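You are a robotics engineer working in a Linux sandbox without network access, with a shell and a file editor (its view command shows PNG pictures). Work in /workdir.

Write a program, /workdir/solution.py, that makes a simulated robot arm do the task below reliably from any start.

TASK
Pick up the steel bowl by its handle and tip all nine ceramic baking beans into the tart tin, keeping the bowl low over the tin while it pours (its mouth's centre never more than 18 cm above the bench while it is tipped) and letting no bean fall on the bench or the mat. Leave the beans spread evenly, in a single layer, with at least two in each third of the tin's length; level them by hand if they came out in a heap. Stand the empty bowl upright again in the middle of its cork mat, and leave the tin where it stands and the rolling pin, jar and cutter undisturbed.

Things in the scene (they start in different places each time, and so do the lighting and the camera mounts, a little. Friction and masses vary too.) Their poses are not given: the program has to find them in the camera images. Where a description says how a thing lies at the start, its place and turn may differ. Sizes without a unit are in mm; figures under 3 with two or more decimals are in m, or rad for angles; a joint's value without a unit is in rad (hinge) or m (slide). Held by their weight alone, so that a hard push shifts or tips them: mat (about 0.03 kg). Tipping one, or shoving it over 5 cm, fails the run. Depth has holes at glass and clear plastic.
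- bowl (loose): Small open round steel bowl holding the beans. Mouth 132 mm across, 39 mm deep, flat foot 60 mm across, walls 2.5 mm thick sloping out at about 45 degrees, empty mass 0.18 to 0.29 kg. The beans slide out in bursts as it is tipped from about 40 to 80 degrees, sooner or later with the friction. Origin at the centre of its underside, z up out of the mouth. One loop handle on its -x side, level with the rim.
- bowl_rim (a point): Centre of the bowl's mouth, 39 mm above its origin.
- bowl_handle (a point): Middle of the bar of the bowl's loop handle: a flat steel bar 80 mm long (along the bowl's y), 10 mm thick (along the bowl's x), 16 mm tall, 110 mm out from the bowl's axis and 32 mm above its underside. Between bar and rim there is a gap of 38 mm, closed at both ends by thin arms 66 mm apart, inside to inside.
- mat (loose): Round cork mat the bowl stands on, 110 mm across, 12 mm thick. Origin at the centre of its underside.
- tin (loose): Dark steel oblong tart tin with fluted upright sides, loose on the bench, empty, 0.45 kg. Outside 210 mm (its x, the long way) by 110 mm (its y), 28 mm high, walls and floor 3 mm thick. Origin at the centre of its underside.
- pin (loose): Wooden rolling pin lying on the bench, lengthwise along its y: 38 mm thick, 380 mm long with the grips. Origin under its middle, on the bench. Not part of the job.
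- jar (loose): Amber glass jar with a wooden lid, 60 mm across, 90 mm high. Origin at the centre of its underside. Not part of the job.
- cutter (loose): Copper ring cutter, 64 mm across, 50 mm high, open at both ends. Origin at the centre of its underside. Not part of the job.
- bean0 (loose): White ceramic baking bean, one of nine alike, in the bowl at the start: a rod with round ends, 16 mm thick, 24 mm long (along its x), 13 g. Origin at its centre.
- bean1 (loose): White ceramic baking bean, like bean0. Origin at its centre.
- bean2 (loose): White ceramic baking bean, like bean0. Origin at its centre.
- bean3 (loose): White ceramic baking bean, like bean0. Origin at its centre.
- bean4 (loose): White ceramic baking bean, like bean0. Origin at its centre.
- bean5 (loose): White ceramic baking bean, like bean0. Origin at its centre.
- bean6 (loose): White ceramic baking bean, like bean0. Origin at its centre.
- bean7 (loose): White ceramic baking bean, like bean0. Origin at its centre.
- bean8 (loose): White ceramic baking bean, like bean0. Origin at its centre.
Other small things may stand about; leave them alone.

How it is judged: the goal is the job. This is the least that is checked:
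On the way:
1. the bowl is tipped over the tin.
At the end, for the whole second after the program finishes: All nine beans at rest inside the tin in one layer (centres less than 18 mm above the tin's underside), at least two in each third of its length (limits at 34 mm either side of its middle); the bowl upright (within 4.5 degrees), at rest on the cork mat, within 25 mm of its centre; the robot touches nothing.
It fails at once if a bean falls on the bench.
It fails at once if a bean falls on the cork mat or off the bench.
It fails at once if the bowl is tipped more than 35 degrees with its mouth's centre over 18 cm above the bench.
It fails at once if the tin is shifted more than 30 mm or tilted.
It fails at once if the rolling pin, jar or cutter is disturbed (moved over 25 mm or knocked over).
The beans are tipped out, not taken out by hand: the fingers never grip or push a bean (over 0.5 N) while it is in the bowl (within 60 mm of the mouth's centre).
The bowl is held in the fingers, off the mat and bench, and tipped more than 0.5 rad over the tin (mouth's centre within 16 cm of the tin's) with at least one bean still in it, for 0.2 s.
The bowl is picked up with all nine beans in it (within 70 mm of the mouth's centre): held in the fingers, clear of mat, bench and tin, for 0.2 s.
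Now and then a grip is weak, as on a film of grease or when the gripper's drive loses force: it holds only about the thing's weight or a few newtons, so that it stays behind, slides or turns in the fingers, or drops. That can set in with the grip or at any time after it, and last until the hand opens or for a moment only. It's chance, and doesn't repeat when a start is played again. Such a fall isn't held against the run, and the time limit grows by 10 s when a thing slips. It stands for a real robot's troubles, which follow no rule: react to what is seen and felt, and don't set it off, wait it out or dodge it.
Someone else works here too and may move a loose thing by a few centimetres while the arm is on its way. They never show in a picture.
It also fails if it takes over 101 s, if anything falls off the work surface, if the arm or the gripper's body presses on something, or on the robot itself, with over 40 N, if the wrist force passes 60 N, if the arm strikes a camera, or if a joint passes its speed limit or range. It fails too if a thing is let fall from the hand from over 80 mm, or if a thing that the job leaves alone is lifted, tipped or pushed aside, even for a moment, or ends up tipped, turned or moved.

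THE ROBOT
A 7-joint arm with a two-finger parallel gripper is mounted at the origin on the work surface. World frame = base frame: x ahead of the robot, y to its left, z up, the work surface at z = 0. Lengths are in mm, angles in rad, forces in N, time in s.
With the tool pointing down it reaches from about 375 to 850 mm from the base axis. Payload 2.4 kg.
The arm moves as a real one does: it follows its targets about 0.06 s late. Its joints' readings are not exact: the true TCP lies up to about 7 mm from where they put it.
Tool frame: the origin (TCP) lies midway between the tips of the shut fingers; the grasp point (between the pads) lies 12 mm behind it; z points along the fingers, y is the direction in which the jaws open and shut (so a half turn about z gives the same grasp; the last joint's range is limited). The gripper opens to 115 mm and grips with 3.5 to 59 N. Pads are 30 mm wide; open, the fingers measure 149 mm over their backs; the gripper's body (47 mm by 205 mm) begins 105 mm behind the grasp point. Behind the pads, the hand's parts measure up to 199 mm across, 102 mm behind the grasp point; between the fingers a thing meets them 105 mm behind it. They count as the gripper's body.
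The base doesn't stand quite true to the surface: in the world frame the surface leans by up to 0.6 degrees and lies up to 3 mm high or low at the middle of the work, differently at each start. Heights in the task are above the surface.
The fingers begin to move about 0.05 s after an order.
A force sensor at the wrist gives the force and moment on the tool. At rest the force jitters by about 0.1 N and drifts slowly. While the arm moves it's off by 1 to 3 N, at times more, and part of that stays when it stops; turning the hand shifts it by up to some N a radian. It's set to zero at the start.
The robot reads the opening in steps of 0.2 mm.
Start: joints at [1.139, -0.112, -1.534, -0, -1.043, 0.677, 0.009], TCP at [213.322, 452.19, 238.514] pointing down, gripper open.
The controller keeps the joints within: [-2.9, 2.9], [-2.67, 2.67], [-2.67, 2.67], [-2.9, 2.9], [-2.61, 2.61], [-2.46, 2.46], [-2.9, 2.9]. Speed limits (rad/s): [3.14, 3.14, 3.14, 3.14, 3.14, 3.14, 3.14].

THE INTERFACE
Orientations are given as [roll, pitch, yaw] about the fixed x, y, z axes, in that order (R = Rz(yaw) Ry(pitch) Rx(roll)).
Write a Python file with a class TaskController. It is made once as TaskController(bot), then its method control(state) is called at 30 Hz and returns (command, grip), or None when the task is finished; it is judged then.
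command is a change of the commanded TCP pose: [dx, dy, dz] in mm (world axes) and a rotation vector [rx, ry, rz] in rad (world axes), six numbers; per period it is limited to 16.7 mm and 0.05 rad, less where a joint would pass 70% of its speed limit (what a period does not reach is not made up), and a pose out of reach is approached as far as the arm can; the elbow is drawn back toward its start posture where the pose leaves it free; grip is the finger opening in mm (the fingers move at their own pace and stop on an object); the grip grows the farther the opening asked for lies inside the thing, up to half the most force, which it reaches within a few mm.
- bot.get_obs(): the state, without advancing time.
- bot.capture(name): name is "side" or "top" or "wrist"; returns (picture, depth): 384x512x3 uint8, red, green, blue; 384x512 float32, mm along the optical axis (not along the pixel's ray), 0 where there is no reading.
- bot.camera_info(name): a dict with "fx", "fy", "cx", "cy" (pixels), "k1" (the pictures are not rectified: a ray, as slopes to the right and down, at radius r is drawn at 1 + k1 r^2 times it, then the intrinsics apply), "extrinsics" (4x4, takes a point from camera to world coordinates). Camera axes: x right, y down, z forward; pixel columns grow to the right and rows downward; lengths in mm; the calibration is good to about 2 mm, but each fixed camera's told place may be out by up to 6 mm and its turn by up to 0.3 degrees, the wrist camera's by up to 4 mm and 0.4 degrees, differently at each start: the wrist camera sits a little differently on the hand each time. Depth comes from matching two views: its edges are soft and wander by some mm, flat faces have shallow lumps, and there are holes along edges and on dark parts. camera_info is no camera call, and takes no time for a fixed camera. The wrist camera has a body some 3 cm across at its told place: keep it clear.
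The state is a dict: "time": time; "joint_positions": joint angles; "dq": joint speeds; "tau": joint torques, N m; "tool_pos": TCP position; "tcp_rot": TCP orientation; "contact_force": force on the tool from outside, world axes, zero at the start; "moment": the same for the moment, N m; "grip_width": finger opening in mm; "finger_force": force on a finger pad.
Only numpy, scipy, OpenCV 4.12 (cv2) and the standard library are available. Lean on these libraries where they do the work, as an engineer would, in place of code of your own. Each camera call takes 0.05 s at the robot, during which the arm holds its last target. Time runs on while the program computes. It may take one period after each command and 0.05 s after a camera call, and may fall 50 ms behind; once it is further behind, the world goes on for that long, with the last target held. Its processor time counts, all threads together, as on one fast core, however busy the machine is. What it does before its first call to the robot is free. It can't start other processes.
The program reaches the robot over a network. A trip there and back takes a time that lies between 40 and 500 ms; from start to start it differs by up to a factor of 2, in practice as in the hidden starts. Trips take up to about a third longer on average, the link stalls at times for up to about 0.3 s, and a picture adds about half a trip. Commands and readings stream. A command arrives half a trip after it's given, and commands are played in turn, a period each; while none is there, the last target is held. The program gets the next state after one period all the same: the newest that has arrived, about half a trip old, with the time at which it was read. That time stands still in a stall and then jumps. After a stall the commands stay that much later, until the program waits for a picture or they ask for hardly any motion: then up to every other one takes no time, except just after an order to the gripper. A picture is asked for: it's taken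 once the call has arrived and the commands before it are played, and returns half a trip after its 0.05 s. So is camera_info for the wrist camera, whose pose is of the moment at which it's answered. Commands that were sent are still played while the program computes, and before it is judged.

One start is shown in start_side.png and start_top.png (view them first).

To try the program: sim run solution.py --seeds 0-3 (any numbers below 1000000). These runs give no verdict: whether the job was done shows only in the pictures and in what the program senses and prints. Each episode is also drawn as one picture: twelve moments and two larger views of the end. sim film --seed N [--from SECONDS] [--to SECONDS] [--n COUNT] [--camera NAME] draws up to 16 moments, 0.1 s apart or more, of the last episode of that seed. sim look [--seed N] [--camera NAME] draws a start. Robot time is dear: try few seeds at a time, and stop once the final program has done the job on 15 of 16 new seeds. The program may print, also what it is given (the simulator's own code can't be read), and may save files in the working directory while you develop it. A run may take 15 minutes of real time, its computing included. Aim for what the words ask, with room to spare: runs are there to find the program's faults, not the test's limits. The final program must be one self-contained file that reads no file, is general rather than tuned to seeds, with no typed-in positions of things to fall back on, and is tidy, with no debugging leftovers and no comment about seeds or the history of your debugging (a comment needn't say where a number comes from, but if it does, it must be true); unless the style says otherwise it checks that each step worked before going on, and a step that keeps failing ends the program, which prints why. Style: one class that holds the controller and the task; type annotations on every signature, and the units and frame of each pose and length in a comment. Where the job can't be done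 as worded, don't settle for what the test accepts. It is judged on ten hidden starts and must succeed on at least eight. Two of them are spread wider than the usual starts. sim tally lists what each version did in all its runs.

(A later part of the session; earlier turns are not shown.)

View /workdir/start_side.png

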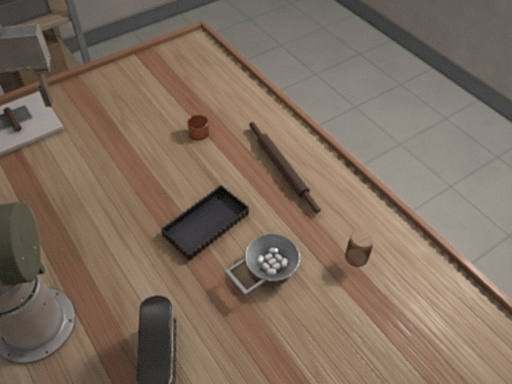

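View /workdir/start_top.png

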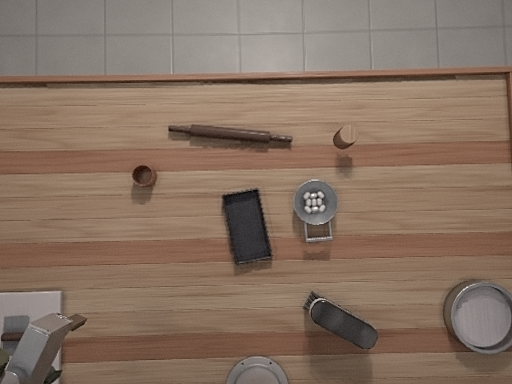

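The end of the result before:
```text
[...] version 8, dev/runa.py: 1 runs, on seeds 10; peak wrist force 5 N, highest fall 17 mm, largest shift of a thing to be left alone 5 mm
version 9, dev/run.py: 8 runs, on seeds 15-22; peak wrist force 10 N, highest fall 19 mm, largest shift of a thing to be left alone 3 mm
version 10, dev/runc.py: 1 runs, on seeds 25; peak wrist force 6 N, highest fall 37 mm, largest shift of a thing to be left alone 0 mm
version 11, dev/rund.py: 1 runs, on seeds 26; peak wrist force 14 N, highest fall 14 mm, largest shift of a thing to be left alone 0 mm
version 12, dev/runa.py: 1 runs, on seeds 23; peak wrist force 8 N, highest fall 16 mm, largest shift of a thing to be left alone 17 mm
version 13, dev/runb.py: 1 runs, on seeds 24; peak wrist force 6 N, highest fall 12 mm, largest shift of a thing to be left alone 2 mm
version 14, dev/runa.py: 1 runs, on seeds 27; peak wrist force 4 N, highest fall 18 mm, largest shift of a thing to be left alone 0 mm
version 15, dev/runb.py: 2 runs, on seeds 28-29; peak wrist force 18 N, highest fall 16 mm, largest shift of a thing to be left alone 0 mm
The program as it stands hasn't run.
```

```bash
cd /workdir && python3 -m pyflakes solution.py 2>/dev/null; time sim run solution.py --seeds 100-107 2>&1 | tee final1.log; cat dev/ends.py; ls pics | tail -30
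```

```text
seed 100: ran (58.86 s, 0.67 s of it while the program computed)
  peaks (forces smoothed over 0.04 s; joint_speed as a share of its limit): {'wrist_N': 13.96, 'joint_speed': 0.5}
  printed:
    [ 36.5 s] the empty bowl stands 1 mm from the middle of its mat
    [ 57.4 s] done: the thirds of the tin hold [3, 3, 3] beans
seed 101: ran (66.48 s, 0.81 s of it while the program computed)
  peaks (forces smoothed over 0.04 s; joint_speed as a share of its limit): {'wrist_N': 8.1, 'joint_speed': 0.51}
  printed:
    [ 36.4 s] the empty bowl stands 1 mm from the middle of its mat
    [ 65.0 s] done: the thirds of the tin hold [3, 3, 3] beans
seed 102: ran (74.42 s, 1.2 s of it while the program computed)
  peaks (forces smoothed over 0.04 s; joint_speed as a share of its limit): {'wrist_N': 16.2, 'joint_speed': 0.45}
  printed:
    [ 34.6 s] the empty bowl stands 2 mm from the middle of its mat
    [ 73.0 s] done: the thirds of the tin hold [3, 4, 2] beans
seed 103: ran (51.1 s, 0.73 s of it while the program computed)
  peaks (forces smoothed over 0.04 s; joint_speed as a share of its limit): {'wrist_N': 16.88, 'joint_speed': 0.42}
  printed:
    [ 34.5 s] the empty bowl stands 1 mm from the middle of its mat
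    [ 49.7 s] done: the thirds of the tin hold [3, 3, 3] beans
seed 104: ran (47.61 s, 0.74 s of it while the program computed)
  peaks (forces smoothed over 0.04 s; joint_speed as a share of its limit): {'wrist_N': 7.13, 'joint_speed': 0.5}
  printed:
    [ 33.5 s] the empty bowl stands 3 mm from the middle of its mat
    [ 46.2 s] done: the thirds of the tin hold [3, 3, 3] beans
seed 105: ran (54.12 s, 0.79 s of it while the program computed)
  peaks (forces smoothed over 0.04 s; joint_speed as a share of its limit): {'wrist_N': 7.06, 'joint_speed': 0.42}
  printed:
    [ 34.3 s] the empty bowl stands 1 mm from the middle of its mat
    [ 52.7 s] done: the thirds of the tin hold [3, 3, 3] beans
seed 106: ran (82.98 s, 1.02 s of it while the program computed)
  peaks (forces smoothed over 0.04 s; joint_speed as a share of its limit): {'wrist_N': 10.24, 'joint_speed': 0.49}
  printed:
    [ 36.9 s] the empty bowl stands 4 mm from the middle of its mat
    [ 81.5 s] done: the thirds of the tin hold [3, 3, 3] beans
seed 107: ran (52.31 s, 0.8 s of it while the program computed)
  peaks (forces smoothed over 0.04 s; joint_speed as a share of its limit): {'wrist_N': 15.18, 'joint_speed': 0.45}
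  printed:
    [ 32.7 s] the empty bowl stands 2 mm from the middle of its mat
    [ 50.9 s] done: the thirds of the tin hold [3, 3, 3] beans
seed 100 drawn, picture: /workdir/pics/film_41_100.png
seed 101 drawn, picture: /workdir/pics/film_41_101.png
seed 102 drawn, picture: /workdir/pics/film_41_102.png
seed 103 drawn, picture: /workdir/pics/film_41_103.png
seed 104 drawn, picture: /workdir/pics/film_41_104.png
seed 105 drawn, picture: /workdir/pics/film_41_105.png
seed 106 drawn, picture: /workdir/pics/film_41_106.png
seed 107 drawn, picture: /workdir/pics/film_41_107.png
8 run
import sys,cv2,numpy as np,glob
sys.path.insert(0,'/workdir/dev')
from lib import sheet
ims=[]
for f in sys.argv[1:]:
    im=cv2.imread(f);a=cv2.resize(im[675:],None,fx=.62,fy=.62,interpolation=cv2.INTER_AREA);cv2.putText(a,f.split('_')[-1][:-4],(5,40),0,.7,(0,255,255),2);ims.append(a)
sheet(ims,2)
film_30_26.png
film_31_28.png
film_32_27.png
film_33_29.png
film_41_100.png
film_41_101.png
film_41_102.png
film_41_103.png
film_41_104.png
film_41_105.png
film_41_106.png
film_41_107.png
film_5_1.png
film_5_2.png
film_5_3.png
film_9_3.png
film_9_4.png
film_9_5.png
film_9_6.png
look_1.png
look_2.png
look_3.png
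look_4.png
look_5.png
look_6.png
look_7.png
look_8.png
look_9.png
part_0_1.png
part_1_3.png

real	7m58.353s
user	0m0.070s
sys	0m0.027s
```

```bash
cd /workdir && python3 dev/ends.py pics/film_41_10*.png; sim tally | tail -3
```

View /workdir/m.png

```text
version 14, dev/runa.py: 1 runs, on seeds 27; peak wrist force 4 N, highest fall 18 mm, largest shift of a thing to be left alone 0 mm
version 15, dev/runb.py: 2 runs, on seeds 28-29; peak wrist force 18 N, highest fall 16 mm, largest shift of a thing to be left alone 0 mm
version 16, solution.py as it stands: 8 runs, on seeds 100-107; peak wrist force 17 N, highest fall 21 mm, largest shift of a thing to be left alone 2 mm
```

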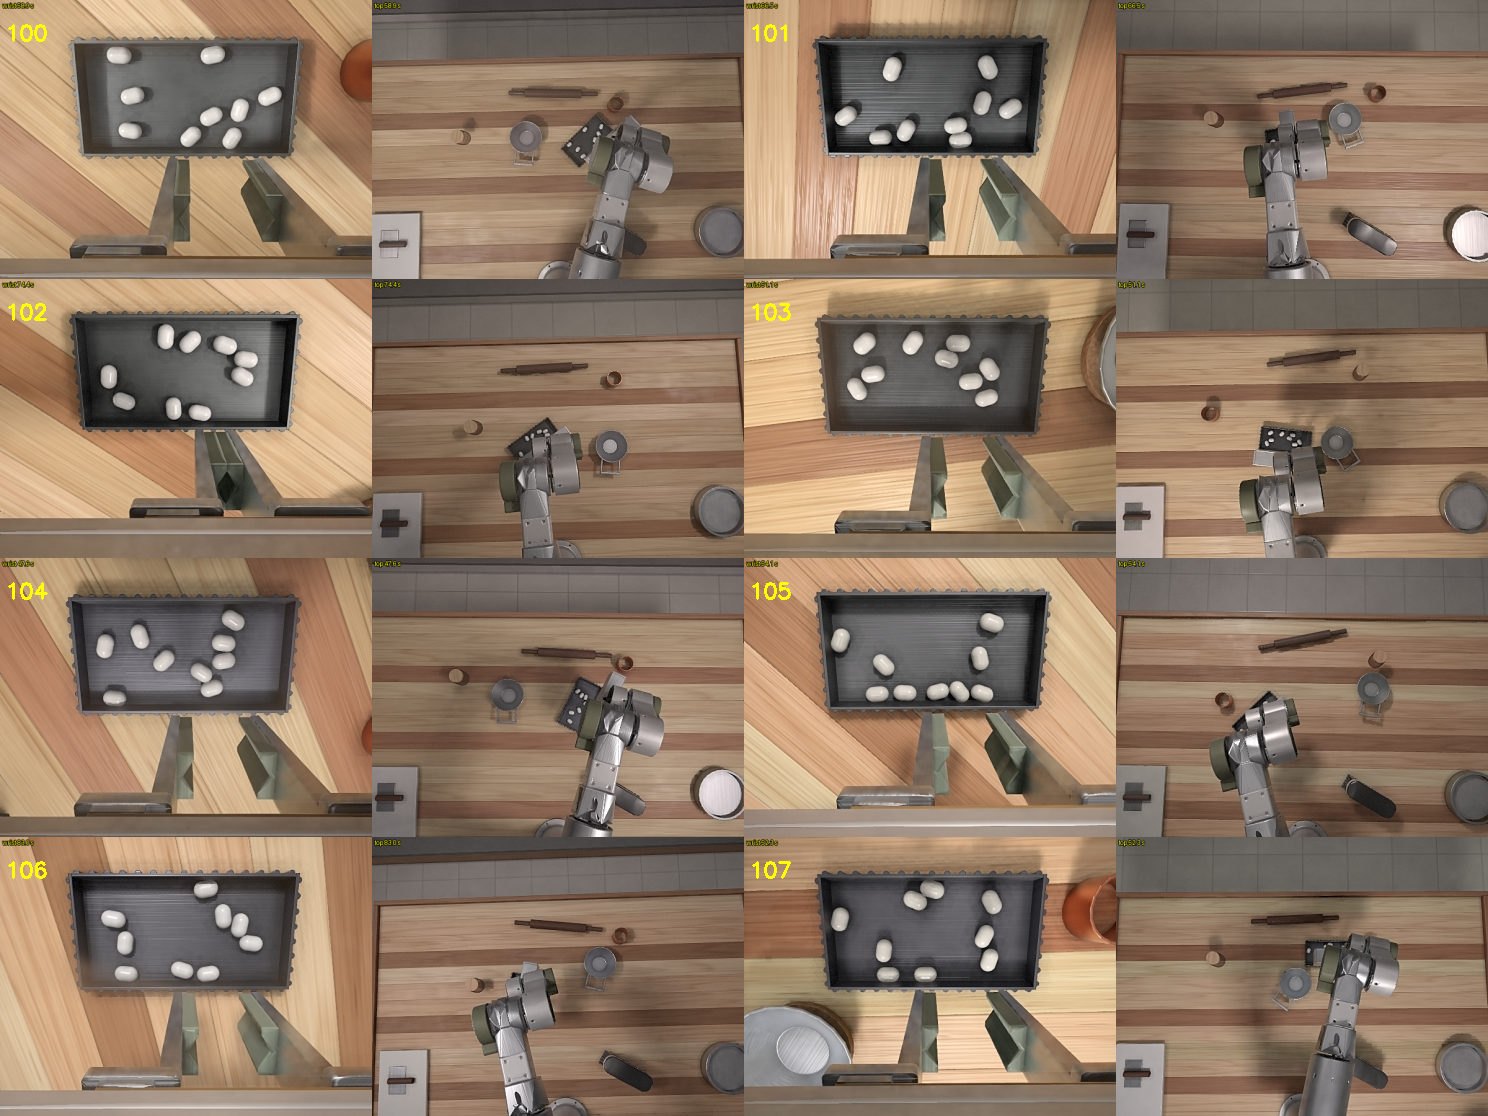

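```bash
cd /workdir && time sim run solution.py --seeds 108-115 2>&1 | tee final2.log; sim tally | tail -2; ls pics | grep _23; grep -n -A25 'seed 23' all.log | head -60
```

```text
seed 108: ran (57.7 s, 0.72 s of it while the program computed)
  peaks (forces smoothed over 0.04 s; joint_speed as a share of its limit): {'wrist_N': 8.18, 'joint_speed': 0.49}
  printed:
    [ 36.8 s] the empty bowl stands 1 mm from the middle of its mat
    [ 56.3 s] done: the thirds of the tin hold [3, 3, 3] beans
seed 109: ran (53.61 s, 0.58 s of it while the program computed)
  peaks (forces smoothed over 0.04 s; joint_speed as a share of its limit): {'wrist_N': 6.99, 'joint_speed': 0.48}
  printed:
    [ 33.2 s] the empty bowl stands 1 mm from the middle of its mat
    [ 52.2 s] done: the thirds of the tin hold [3, 3, 3] beans
seed 110: ran (73.33 s, 0.96 s of it while the program computed)
  peaks (forces smoothed over 0.04 s; joint_speed as a share of its limit): {'wrist_N': 7.76, 'joint_speed': 0.43}
  printed:
    [ 35.0 s] the empty bowl stands 2 mm from the middle of its mat
    [ 71.9 s] done: the thirds of the tin hold [3, 3, 3] beans
seed 111: ran (66.63 s, 0.79 s of it while the program computed)
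  peaks (forces smoothed over 0.04 s; joint_speed as a share of its limit): {'wrist_N': 8.05, 'joint_speed': 0.37}
  printed:
    [ 38.3 s] the empty bowl stands 1 mm from the middle of its mat
    [ 65.2 s] done: the thirds of the tin hold [3, 4, 2] beans
seed 112: ran (69.53 s, 0.9 s of it while the program computed)
  peaks (forces smoothed over 0.04 s; joint_speed as a share of its limit): {'wrist_N': 19.33, 'joint_speed': 0.46}
  printed:
    [ 37.2 s] the empty bowl stands 3 mm from the middle of its mat
    [ 68.1 s] done: the thirds of the tin hold [3, 3, 3] beans
seed 113: ran (47.58 s, 0.68 s of it while the program computed)
  peaks (forces smoothed over 0.04 s; joint_speed as a share of its limit): {'wrist_N': 6.17, 'joint_speed': 0.47}
  printed:
    [ 34.2 s] the empty bowl stands 3 mm from the middle of its mat
    [ 46.1 s] done: the thirds of the tin hold [3, 3, 3] beans
seed 114: ran (65.09 s, 0.76 s of it while the program computed)
  peaks (forces smoothed over 0.04 s; joint_speed as a share of its limit): {'wrist_N': 5.59, 'joint_speed': 0.51}
  printed:
    [ 38.4 s] the empty bowl stands 2 mm from the middle of its mat
    [ 63.6 s] done: the thirds of the tin hold [3, 3, 3] beans
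seed 115: ran (79.23 s, 1.12 s of it while the program computed)
  peaks (forces smoothed over 0.04 s; joint_speed as a share of its limit): {'wrist_N': 19.9, 'joint_speed': 0.48}
  printed:
    [ 32.8 s] the empty bowl stands 2 mm from the middle of its mat
    [ 77.8 s] done: the thirds of the tin hold [4, 2, 3] beans
seed 108 drawn, picture: /workdir/pics/film_49_108.png
seed 109 drawn, picture: /workdir/pics/film_49_109.png
seed 110 drawn, picture: /workdir/pics/film_49_110.png
seed 111 drawn, picture: /workdir/pics/film_49_111.png
seed 112 drawn, picture: /workdir/pics/film_49_112.png
seed 113 drawn, picture: /workdir/pics/film_49_113.png
seed 114 drawn, picture: /workdir/pics/film_49_114.png
seed 115 drawn, picture: /workdir/pics/film_49_115.png
8 run
version 15, dev/runb.py: 2 runs, on seeds 28-29; peak wrist force 18 N, highest fall 16 mm, largest shift of a thing to be left alone 0 mm
version 16, solution.py as it stands: 16 runs, on seeds 100-115; peak wrist force 20 N, highest fall 21 mm, largest shift of a thing to be left alone 2 mm
film_27_23.png
1617:seed 23: ran (70.05 s, 1.12 s of it while the program computed)
1618-  peaks (forces smoothed over 0.04 s; joint_speed as a share of its limit): {'wrist_N': 7.88, 'joint_speed': 0.45}
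1619-  printed:
1620-    REC /workdir/data/r113071563.pkl
1621-    [  0.1 s] bowl fit [577.  -95.3  12.7] rpy [0. 0. 0.] n 1809 share 0.98 h 138
1622-    [  0.1 s] tin fit [441.8  41.7   1.4] yaw 59.8 19 9 0.82
1623-    [  0.5 s] wrist error [ 0.81 -0.2  -3.29] [1623, 475, 468, 743] 17.28
1624-    [  0.5 s] plan {'pour': 1.0, 'side': 1.0, 'heading': 3.14, 'skew': 0.0, 'raise': 0.0, 'flip': 1.0, 'lean': 0.65} cost [-1.61 -1.25] {'grasp depth': 1.19}
1625-    [  3.9 s] bowl fit [572.6 -93.4   9.6] rpy [-0.1  0.8  0.5] n 1231 share 1.00 h 126
1626-    [  5.4 s] bowl fit [572.6 -94.    9.2] rpy [-0.6  0.9  0.4] n 1206 share 1.00 h 126
1627-    [  9.1 s] bowl fit [570.8 -94.4  39.4] rpy [-0.5  2.7 -0.1] n 1248 share 1.00 h 191
1628-    [  9.1 s] bar in tool [  0.4  -0.8 -23.8] rot [142.8  -1.1  91.5] w 9.8 ff 29.6
1629-    [  9.3 s] bowl fit [573.2 -96.   44.5] rpy [-0.5  2.7 -0.1] n 1904 share 0.93 h 64
1630-    [  9.3 s] shift top [-2.4  1.6 -5. ]
1631-    [  9.5 s] bowl fit [569.2 -89.7  34.4] rpy [-0.5  2.7 -0.1] n 240 share 0.00 h 54
1632-    [  9.5 s] shift side [0. 0. 0.]
1633-    [  9.5 s] tin fit [438.   43.2   1.2] yaw 59.1 19 9 0.66
1634-    [ 13.4 s] bowl fit [462.7  84.1  41.4] rpy [  0.2  -0.2 149.1] n 1207 share 1.00 h 168
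1635-    [ 13.4 s] bar in tool [  0.3  -0.7 -23.8] rot [143.   -1.   91.3] w 9.8 ff 29.6
1636-    [ 13.6 s] bowl fit [459.6  83.2  43.7] rpy [  0.2  -0.2 149.1] n 2006 share 0.97 h 59
1637-    [ 13.6 s] shift top [ 3.1  0.8 -2.2]
1638-    [ 13.8 s] bowl fit [458.3  86.6  39.2] rpy [  0.2  -0.2 149.1] n 1982 share 0.93 h 75
1639-    [ 13.8 s] shift side [ 4.4 -2.6  2.2]
1640-    [ 13.8 s] tin fit [442.8  42.8  -0.6] yaw 59.6 19 9 0.77
1641-    [ 13.8 s] tip 0.0 0.66
1642-    [ 15.9 s] bowl fit [471.7  92.2  45.4] rpy [-38.    0.  150.4] n 1213 share 0.97 h 174
--
1704:seed 23 drawn, picture: /workdir/pics/film_27_23.png
1705-1 run
1706-seed 24: ran (89.5 s, 1.27 s of it while the program computed)
1707-  peaks (forces smoothed over 0.04 s; joint_speed as a share of its limit): {'wrist_N': 5.75, 'joint_speed': 0.46}
1708-  printed:
1709-    REC /workdir/data/r113054767.pkl
1710-    [  0.1 s] bowl fit [506.7 229.9   9.5] rpy [0. 0. 0.] n 2014 share 0.99 h 63
1711-    [  0.1 s] tin fit [566.4 -89.9  -3. ] yaw 74.2 19 9 0.88
1712-    [  0.5 s] wrist error [-3.64  3.04  1.06] [1505, 452, 883, 719] 16.81
1713-    [  0.5 s] plan {'pour': 1.0, 'side': -1.0, 'heading': 3.14, 'skew': 0.0, 'raise': 0.0, 'flip': 1.0, 'lean': -0.65} cost [-1.89 -1.83] {'hand': 1.02}
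1714-    [  3.6 s] bowl fit [513.6 218.1  14.3] rpy [-0.3 -0.2 21.9] n 1246 share 1.00 h 81
1715-    [  5.2 s] bowl fit [512.9 219.   13.1] rpy [-0.2 -0.2 22. ] n 1239 share 1.00 h 77
1716-    [  8.9 s] bowl fit [511.7 216.9  37. ] rpy [-3.3  1.7 21.5] n 1239 share 1.00 h 96
1717-    [  8.9 s] bar in tool [  4.5  -0.4 -21.1] rot [-145.8   -1.7   89.3] w 9.9 ff 29.5
1718-    [  9.1 s] bowl fit [506.7 228.1  34.4] rpy [-3.3  1.7 21.5] n 2134 share 0.94 h 58
1719-    [  9.1 s] shift top [  5.  -11.2   2.6]
1720-    [  9.3 s] bowl fit [511.7 213.9  34.3] rpy [-3.3  1.7 21.5] n 1844 share 0.92 h 58
1721-    [  9.3 s] shift side [-0.   3.   2.7]
1722-    [  9.3 s] tin fit [ 570.5 -101.7   -3.2] yaw 73.9 19 9 0.81
1723-    INJECT 10.5583
1724-    [ 10.7 s] the grip on the bowl gave way
1725-    [ 11.2 s] the bowl is not held well: taking it again
1726-    [ 13.1 s] bowl fit [584.9 -65.8   6.3] rpy [  0.5  -5.9 -56. ] n 1218 share 1.00 h 61
1727-    [ 13.1 s] tin fit [ 568.4 -101.     1. ] yaw 74.1 15 9 0.47
1728-    [ 13.1 s] plan {'pour': 0.0, 'skew': 0.0, 'raise': 0.0, 'flip': -1.0, 'lean': 0.0} cost [14.04 15.05] {'grasp depth': -0.16}
1729-    [ 16.0 s] bowl fit [584.8 -62.3   2.5] rpy [  0.9  -5.4 -56.6] n 1238 share 1.00 h 109

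real	7m23.137s
user	0m0.054s
sys	0m0.036s
```

```bash
cd /workdir && python3 dev/ends.py pics/film_49_1*.png; sed -n 1642,1703p all.log | grep -E 'INJECT|tin fit|mat|grip|done|held'
```

View /workdir/m.png

View /workdir/pics/film_49_115.png

```text
    [ 16.2 s] tin fit [ 4.412e+02  4.280e+01 -4.000e-01] yaw 59.5 19 9 0.73
    INJECT 20.1583
    [ 20.5 s] the grip on the bowl gave way
    [ 21.1 s] the bowl is not held well: taking it again
    [ 26.2 s] tin fit [ 4.534e+02  4.350e+01 -2.000e-01] yaw 55.2 13 9 0.57
    [ 33.4 s] tin fit [449.5  42.9   1.5] yaw 55.7 17 9 0.51
    [ 35.3 s] tin fit [452.8  44.5  -0.9] yaw 55.0 19 9 0.69
    [ 37.9 s] tin fit [ 4.509e+02  4.500e+01 -3.000e-01] yaw 54.9 18 9 0.70
    [ 50.0 s] mat fit [574.9 -95.1] was [572.6 -94. ] n 1452 in 1.00
    [ 53.8 s] mat fit [570.2 -92.4] was [574.9 -95.1] n 517 in 1.00
    [ 57.8 s] mat fit [570.  -92.7] was [570.2 -92.4] n 536 in 1.00
    [ 59.8 s] tin fit [449.2  41.8  -1.8] yaw 55.3 19 9 0.95
    [ 68.6 s] tin fit [449.3  41.   -1.3] yaw 55.2 19 9 0.95
    [ 68.6 s] done: the thirds of the tin hold [3, 3, 3] beans
```

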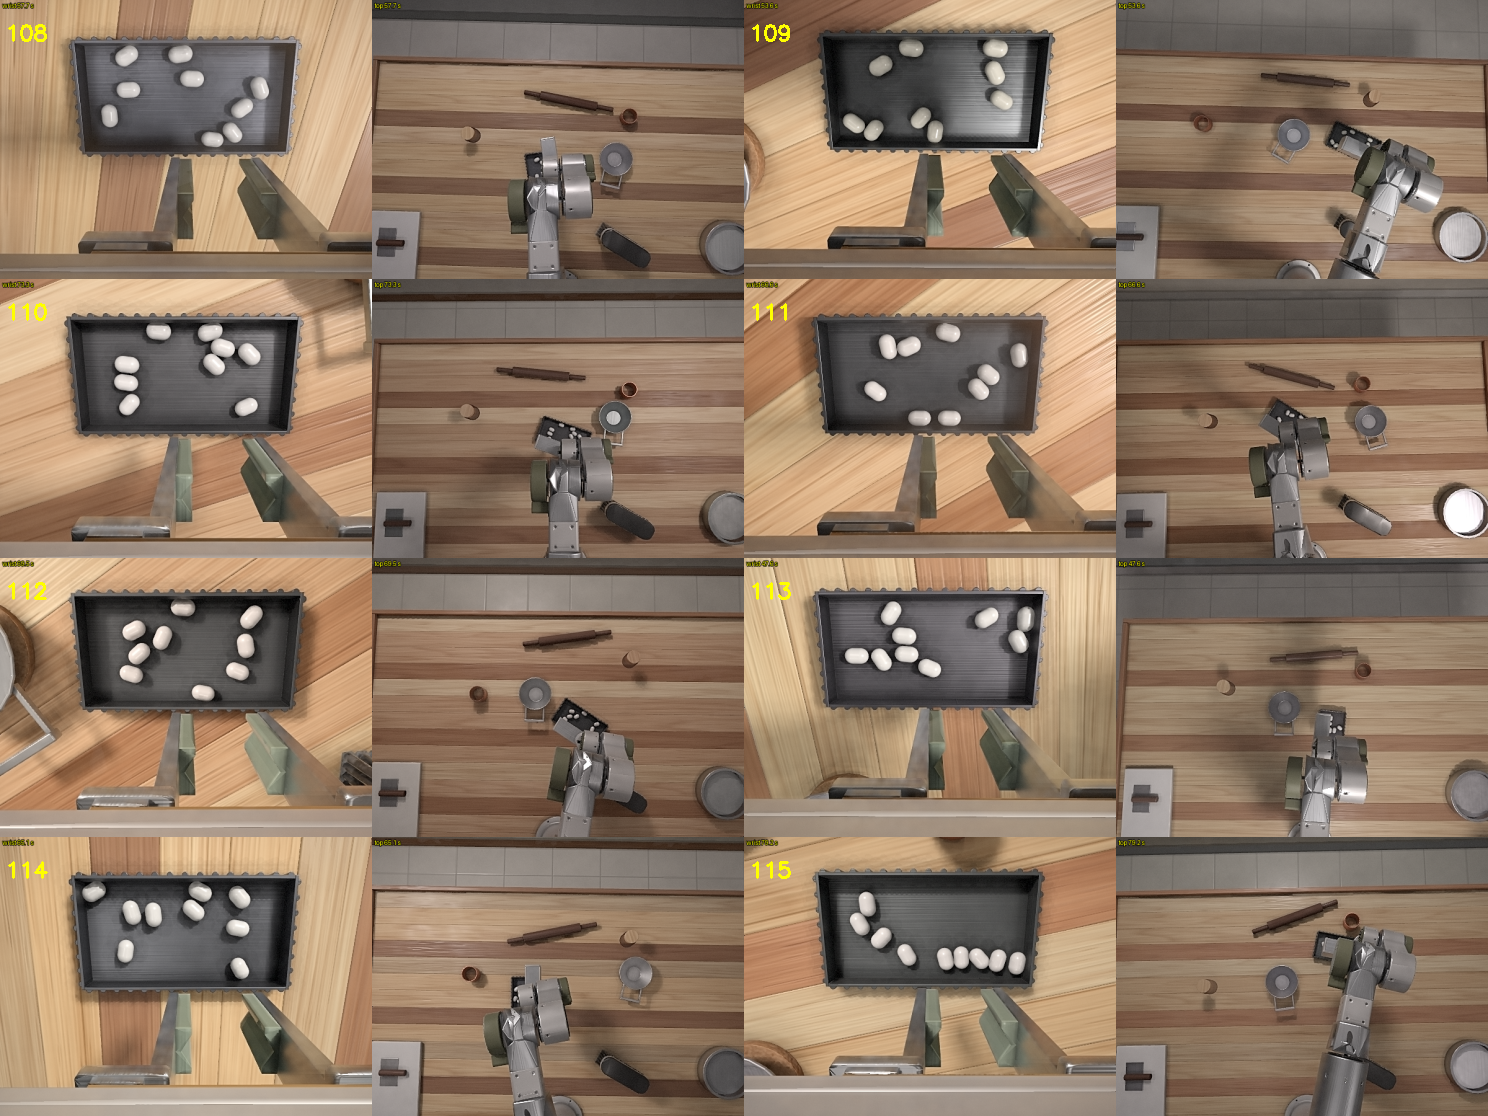

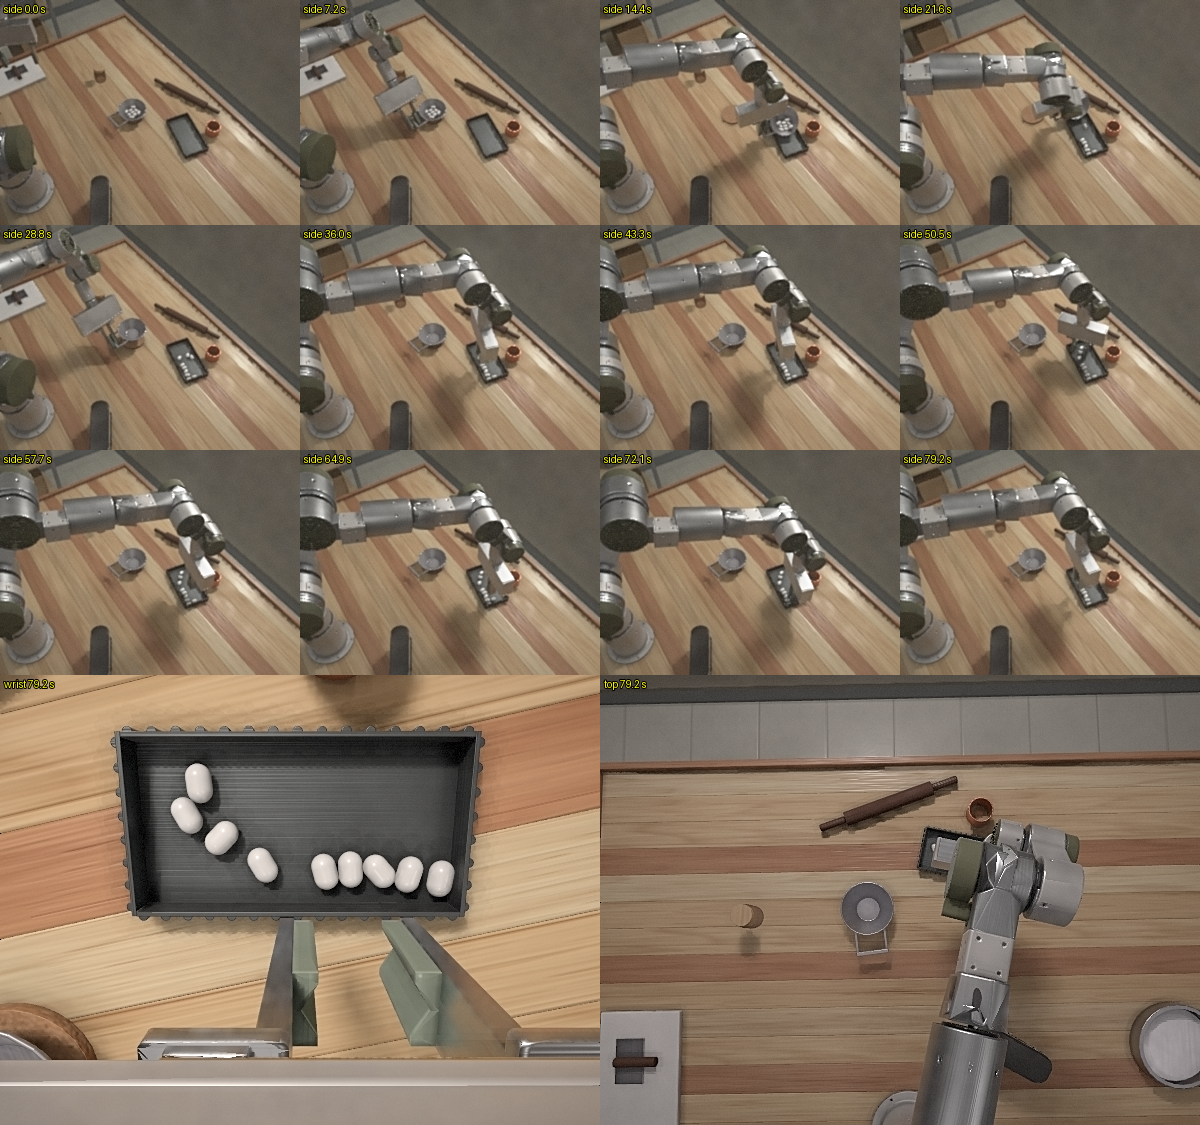

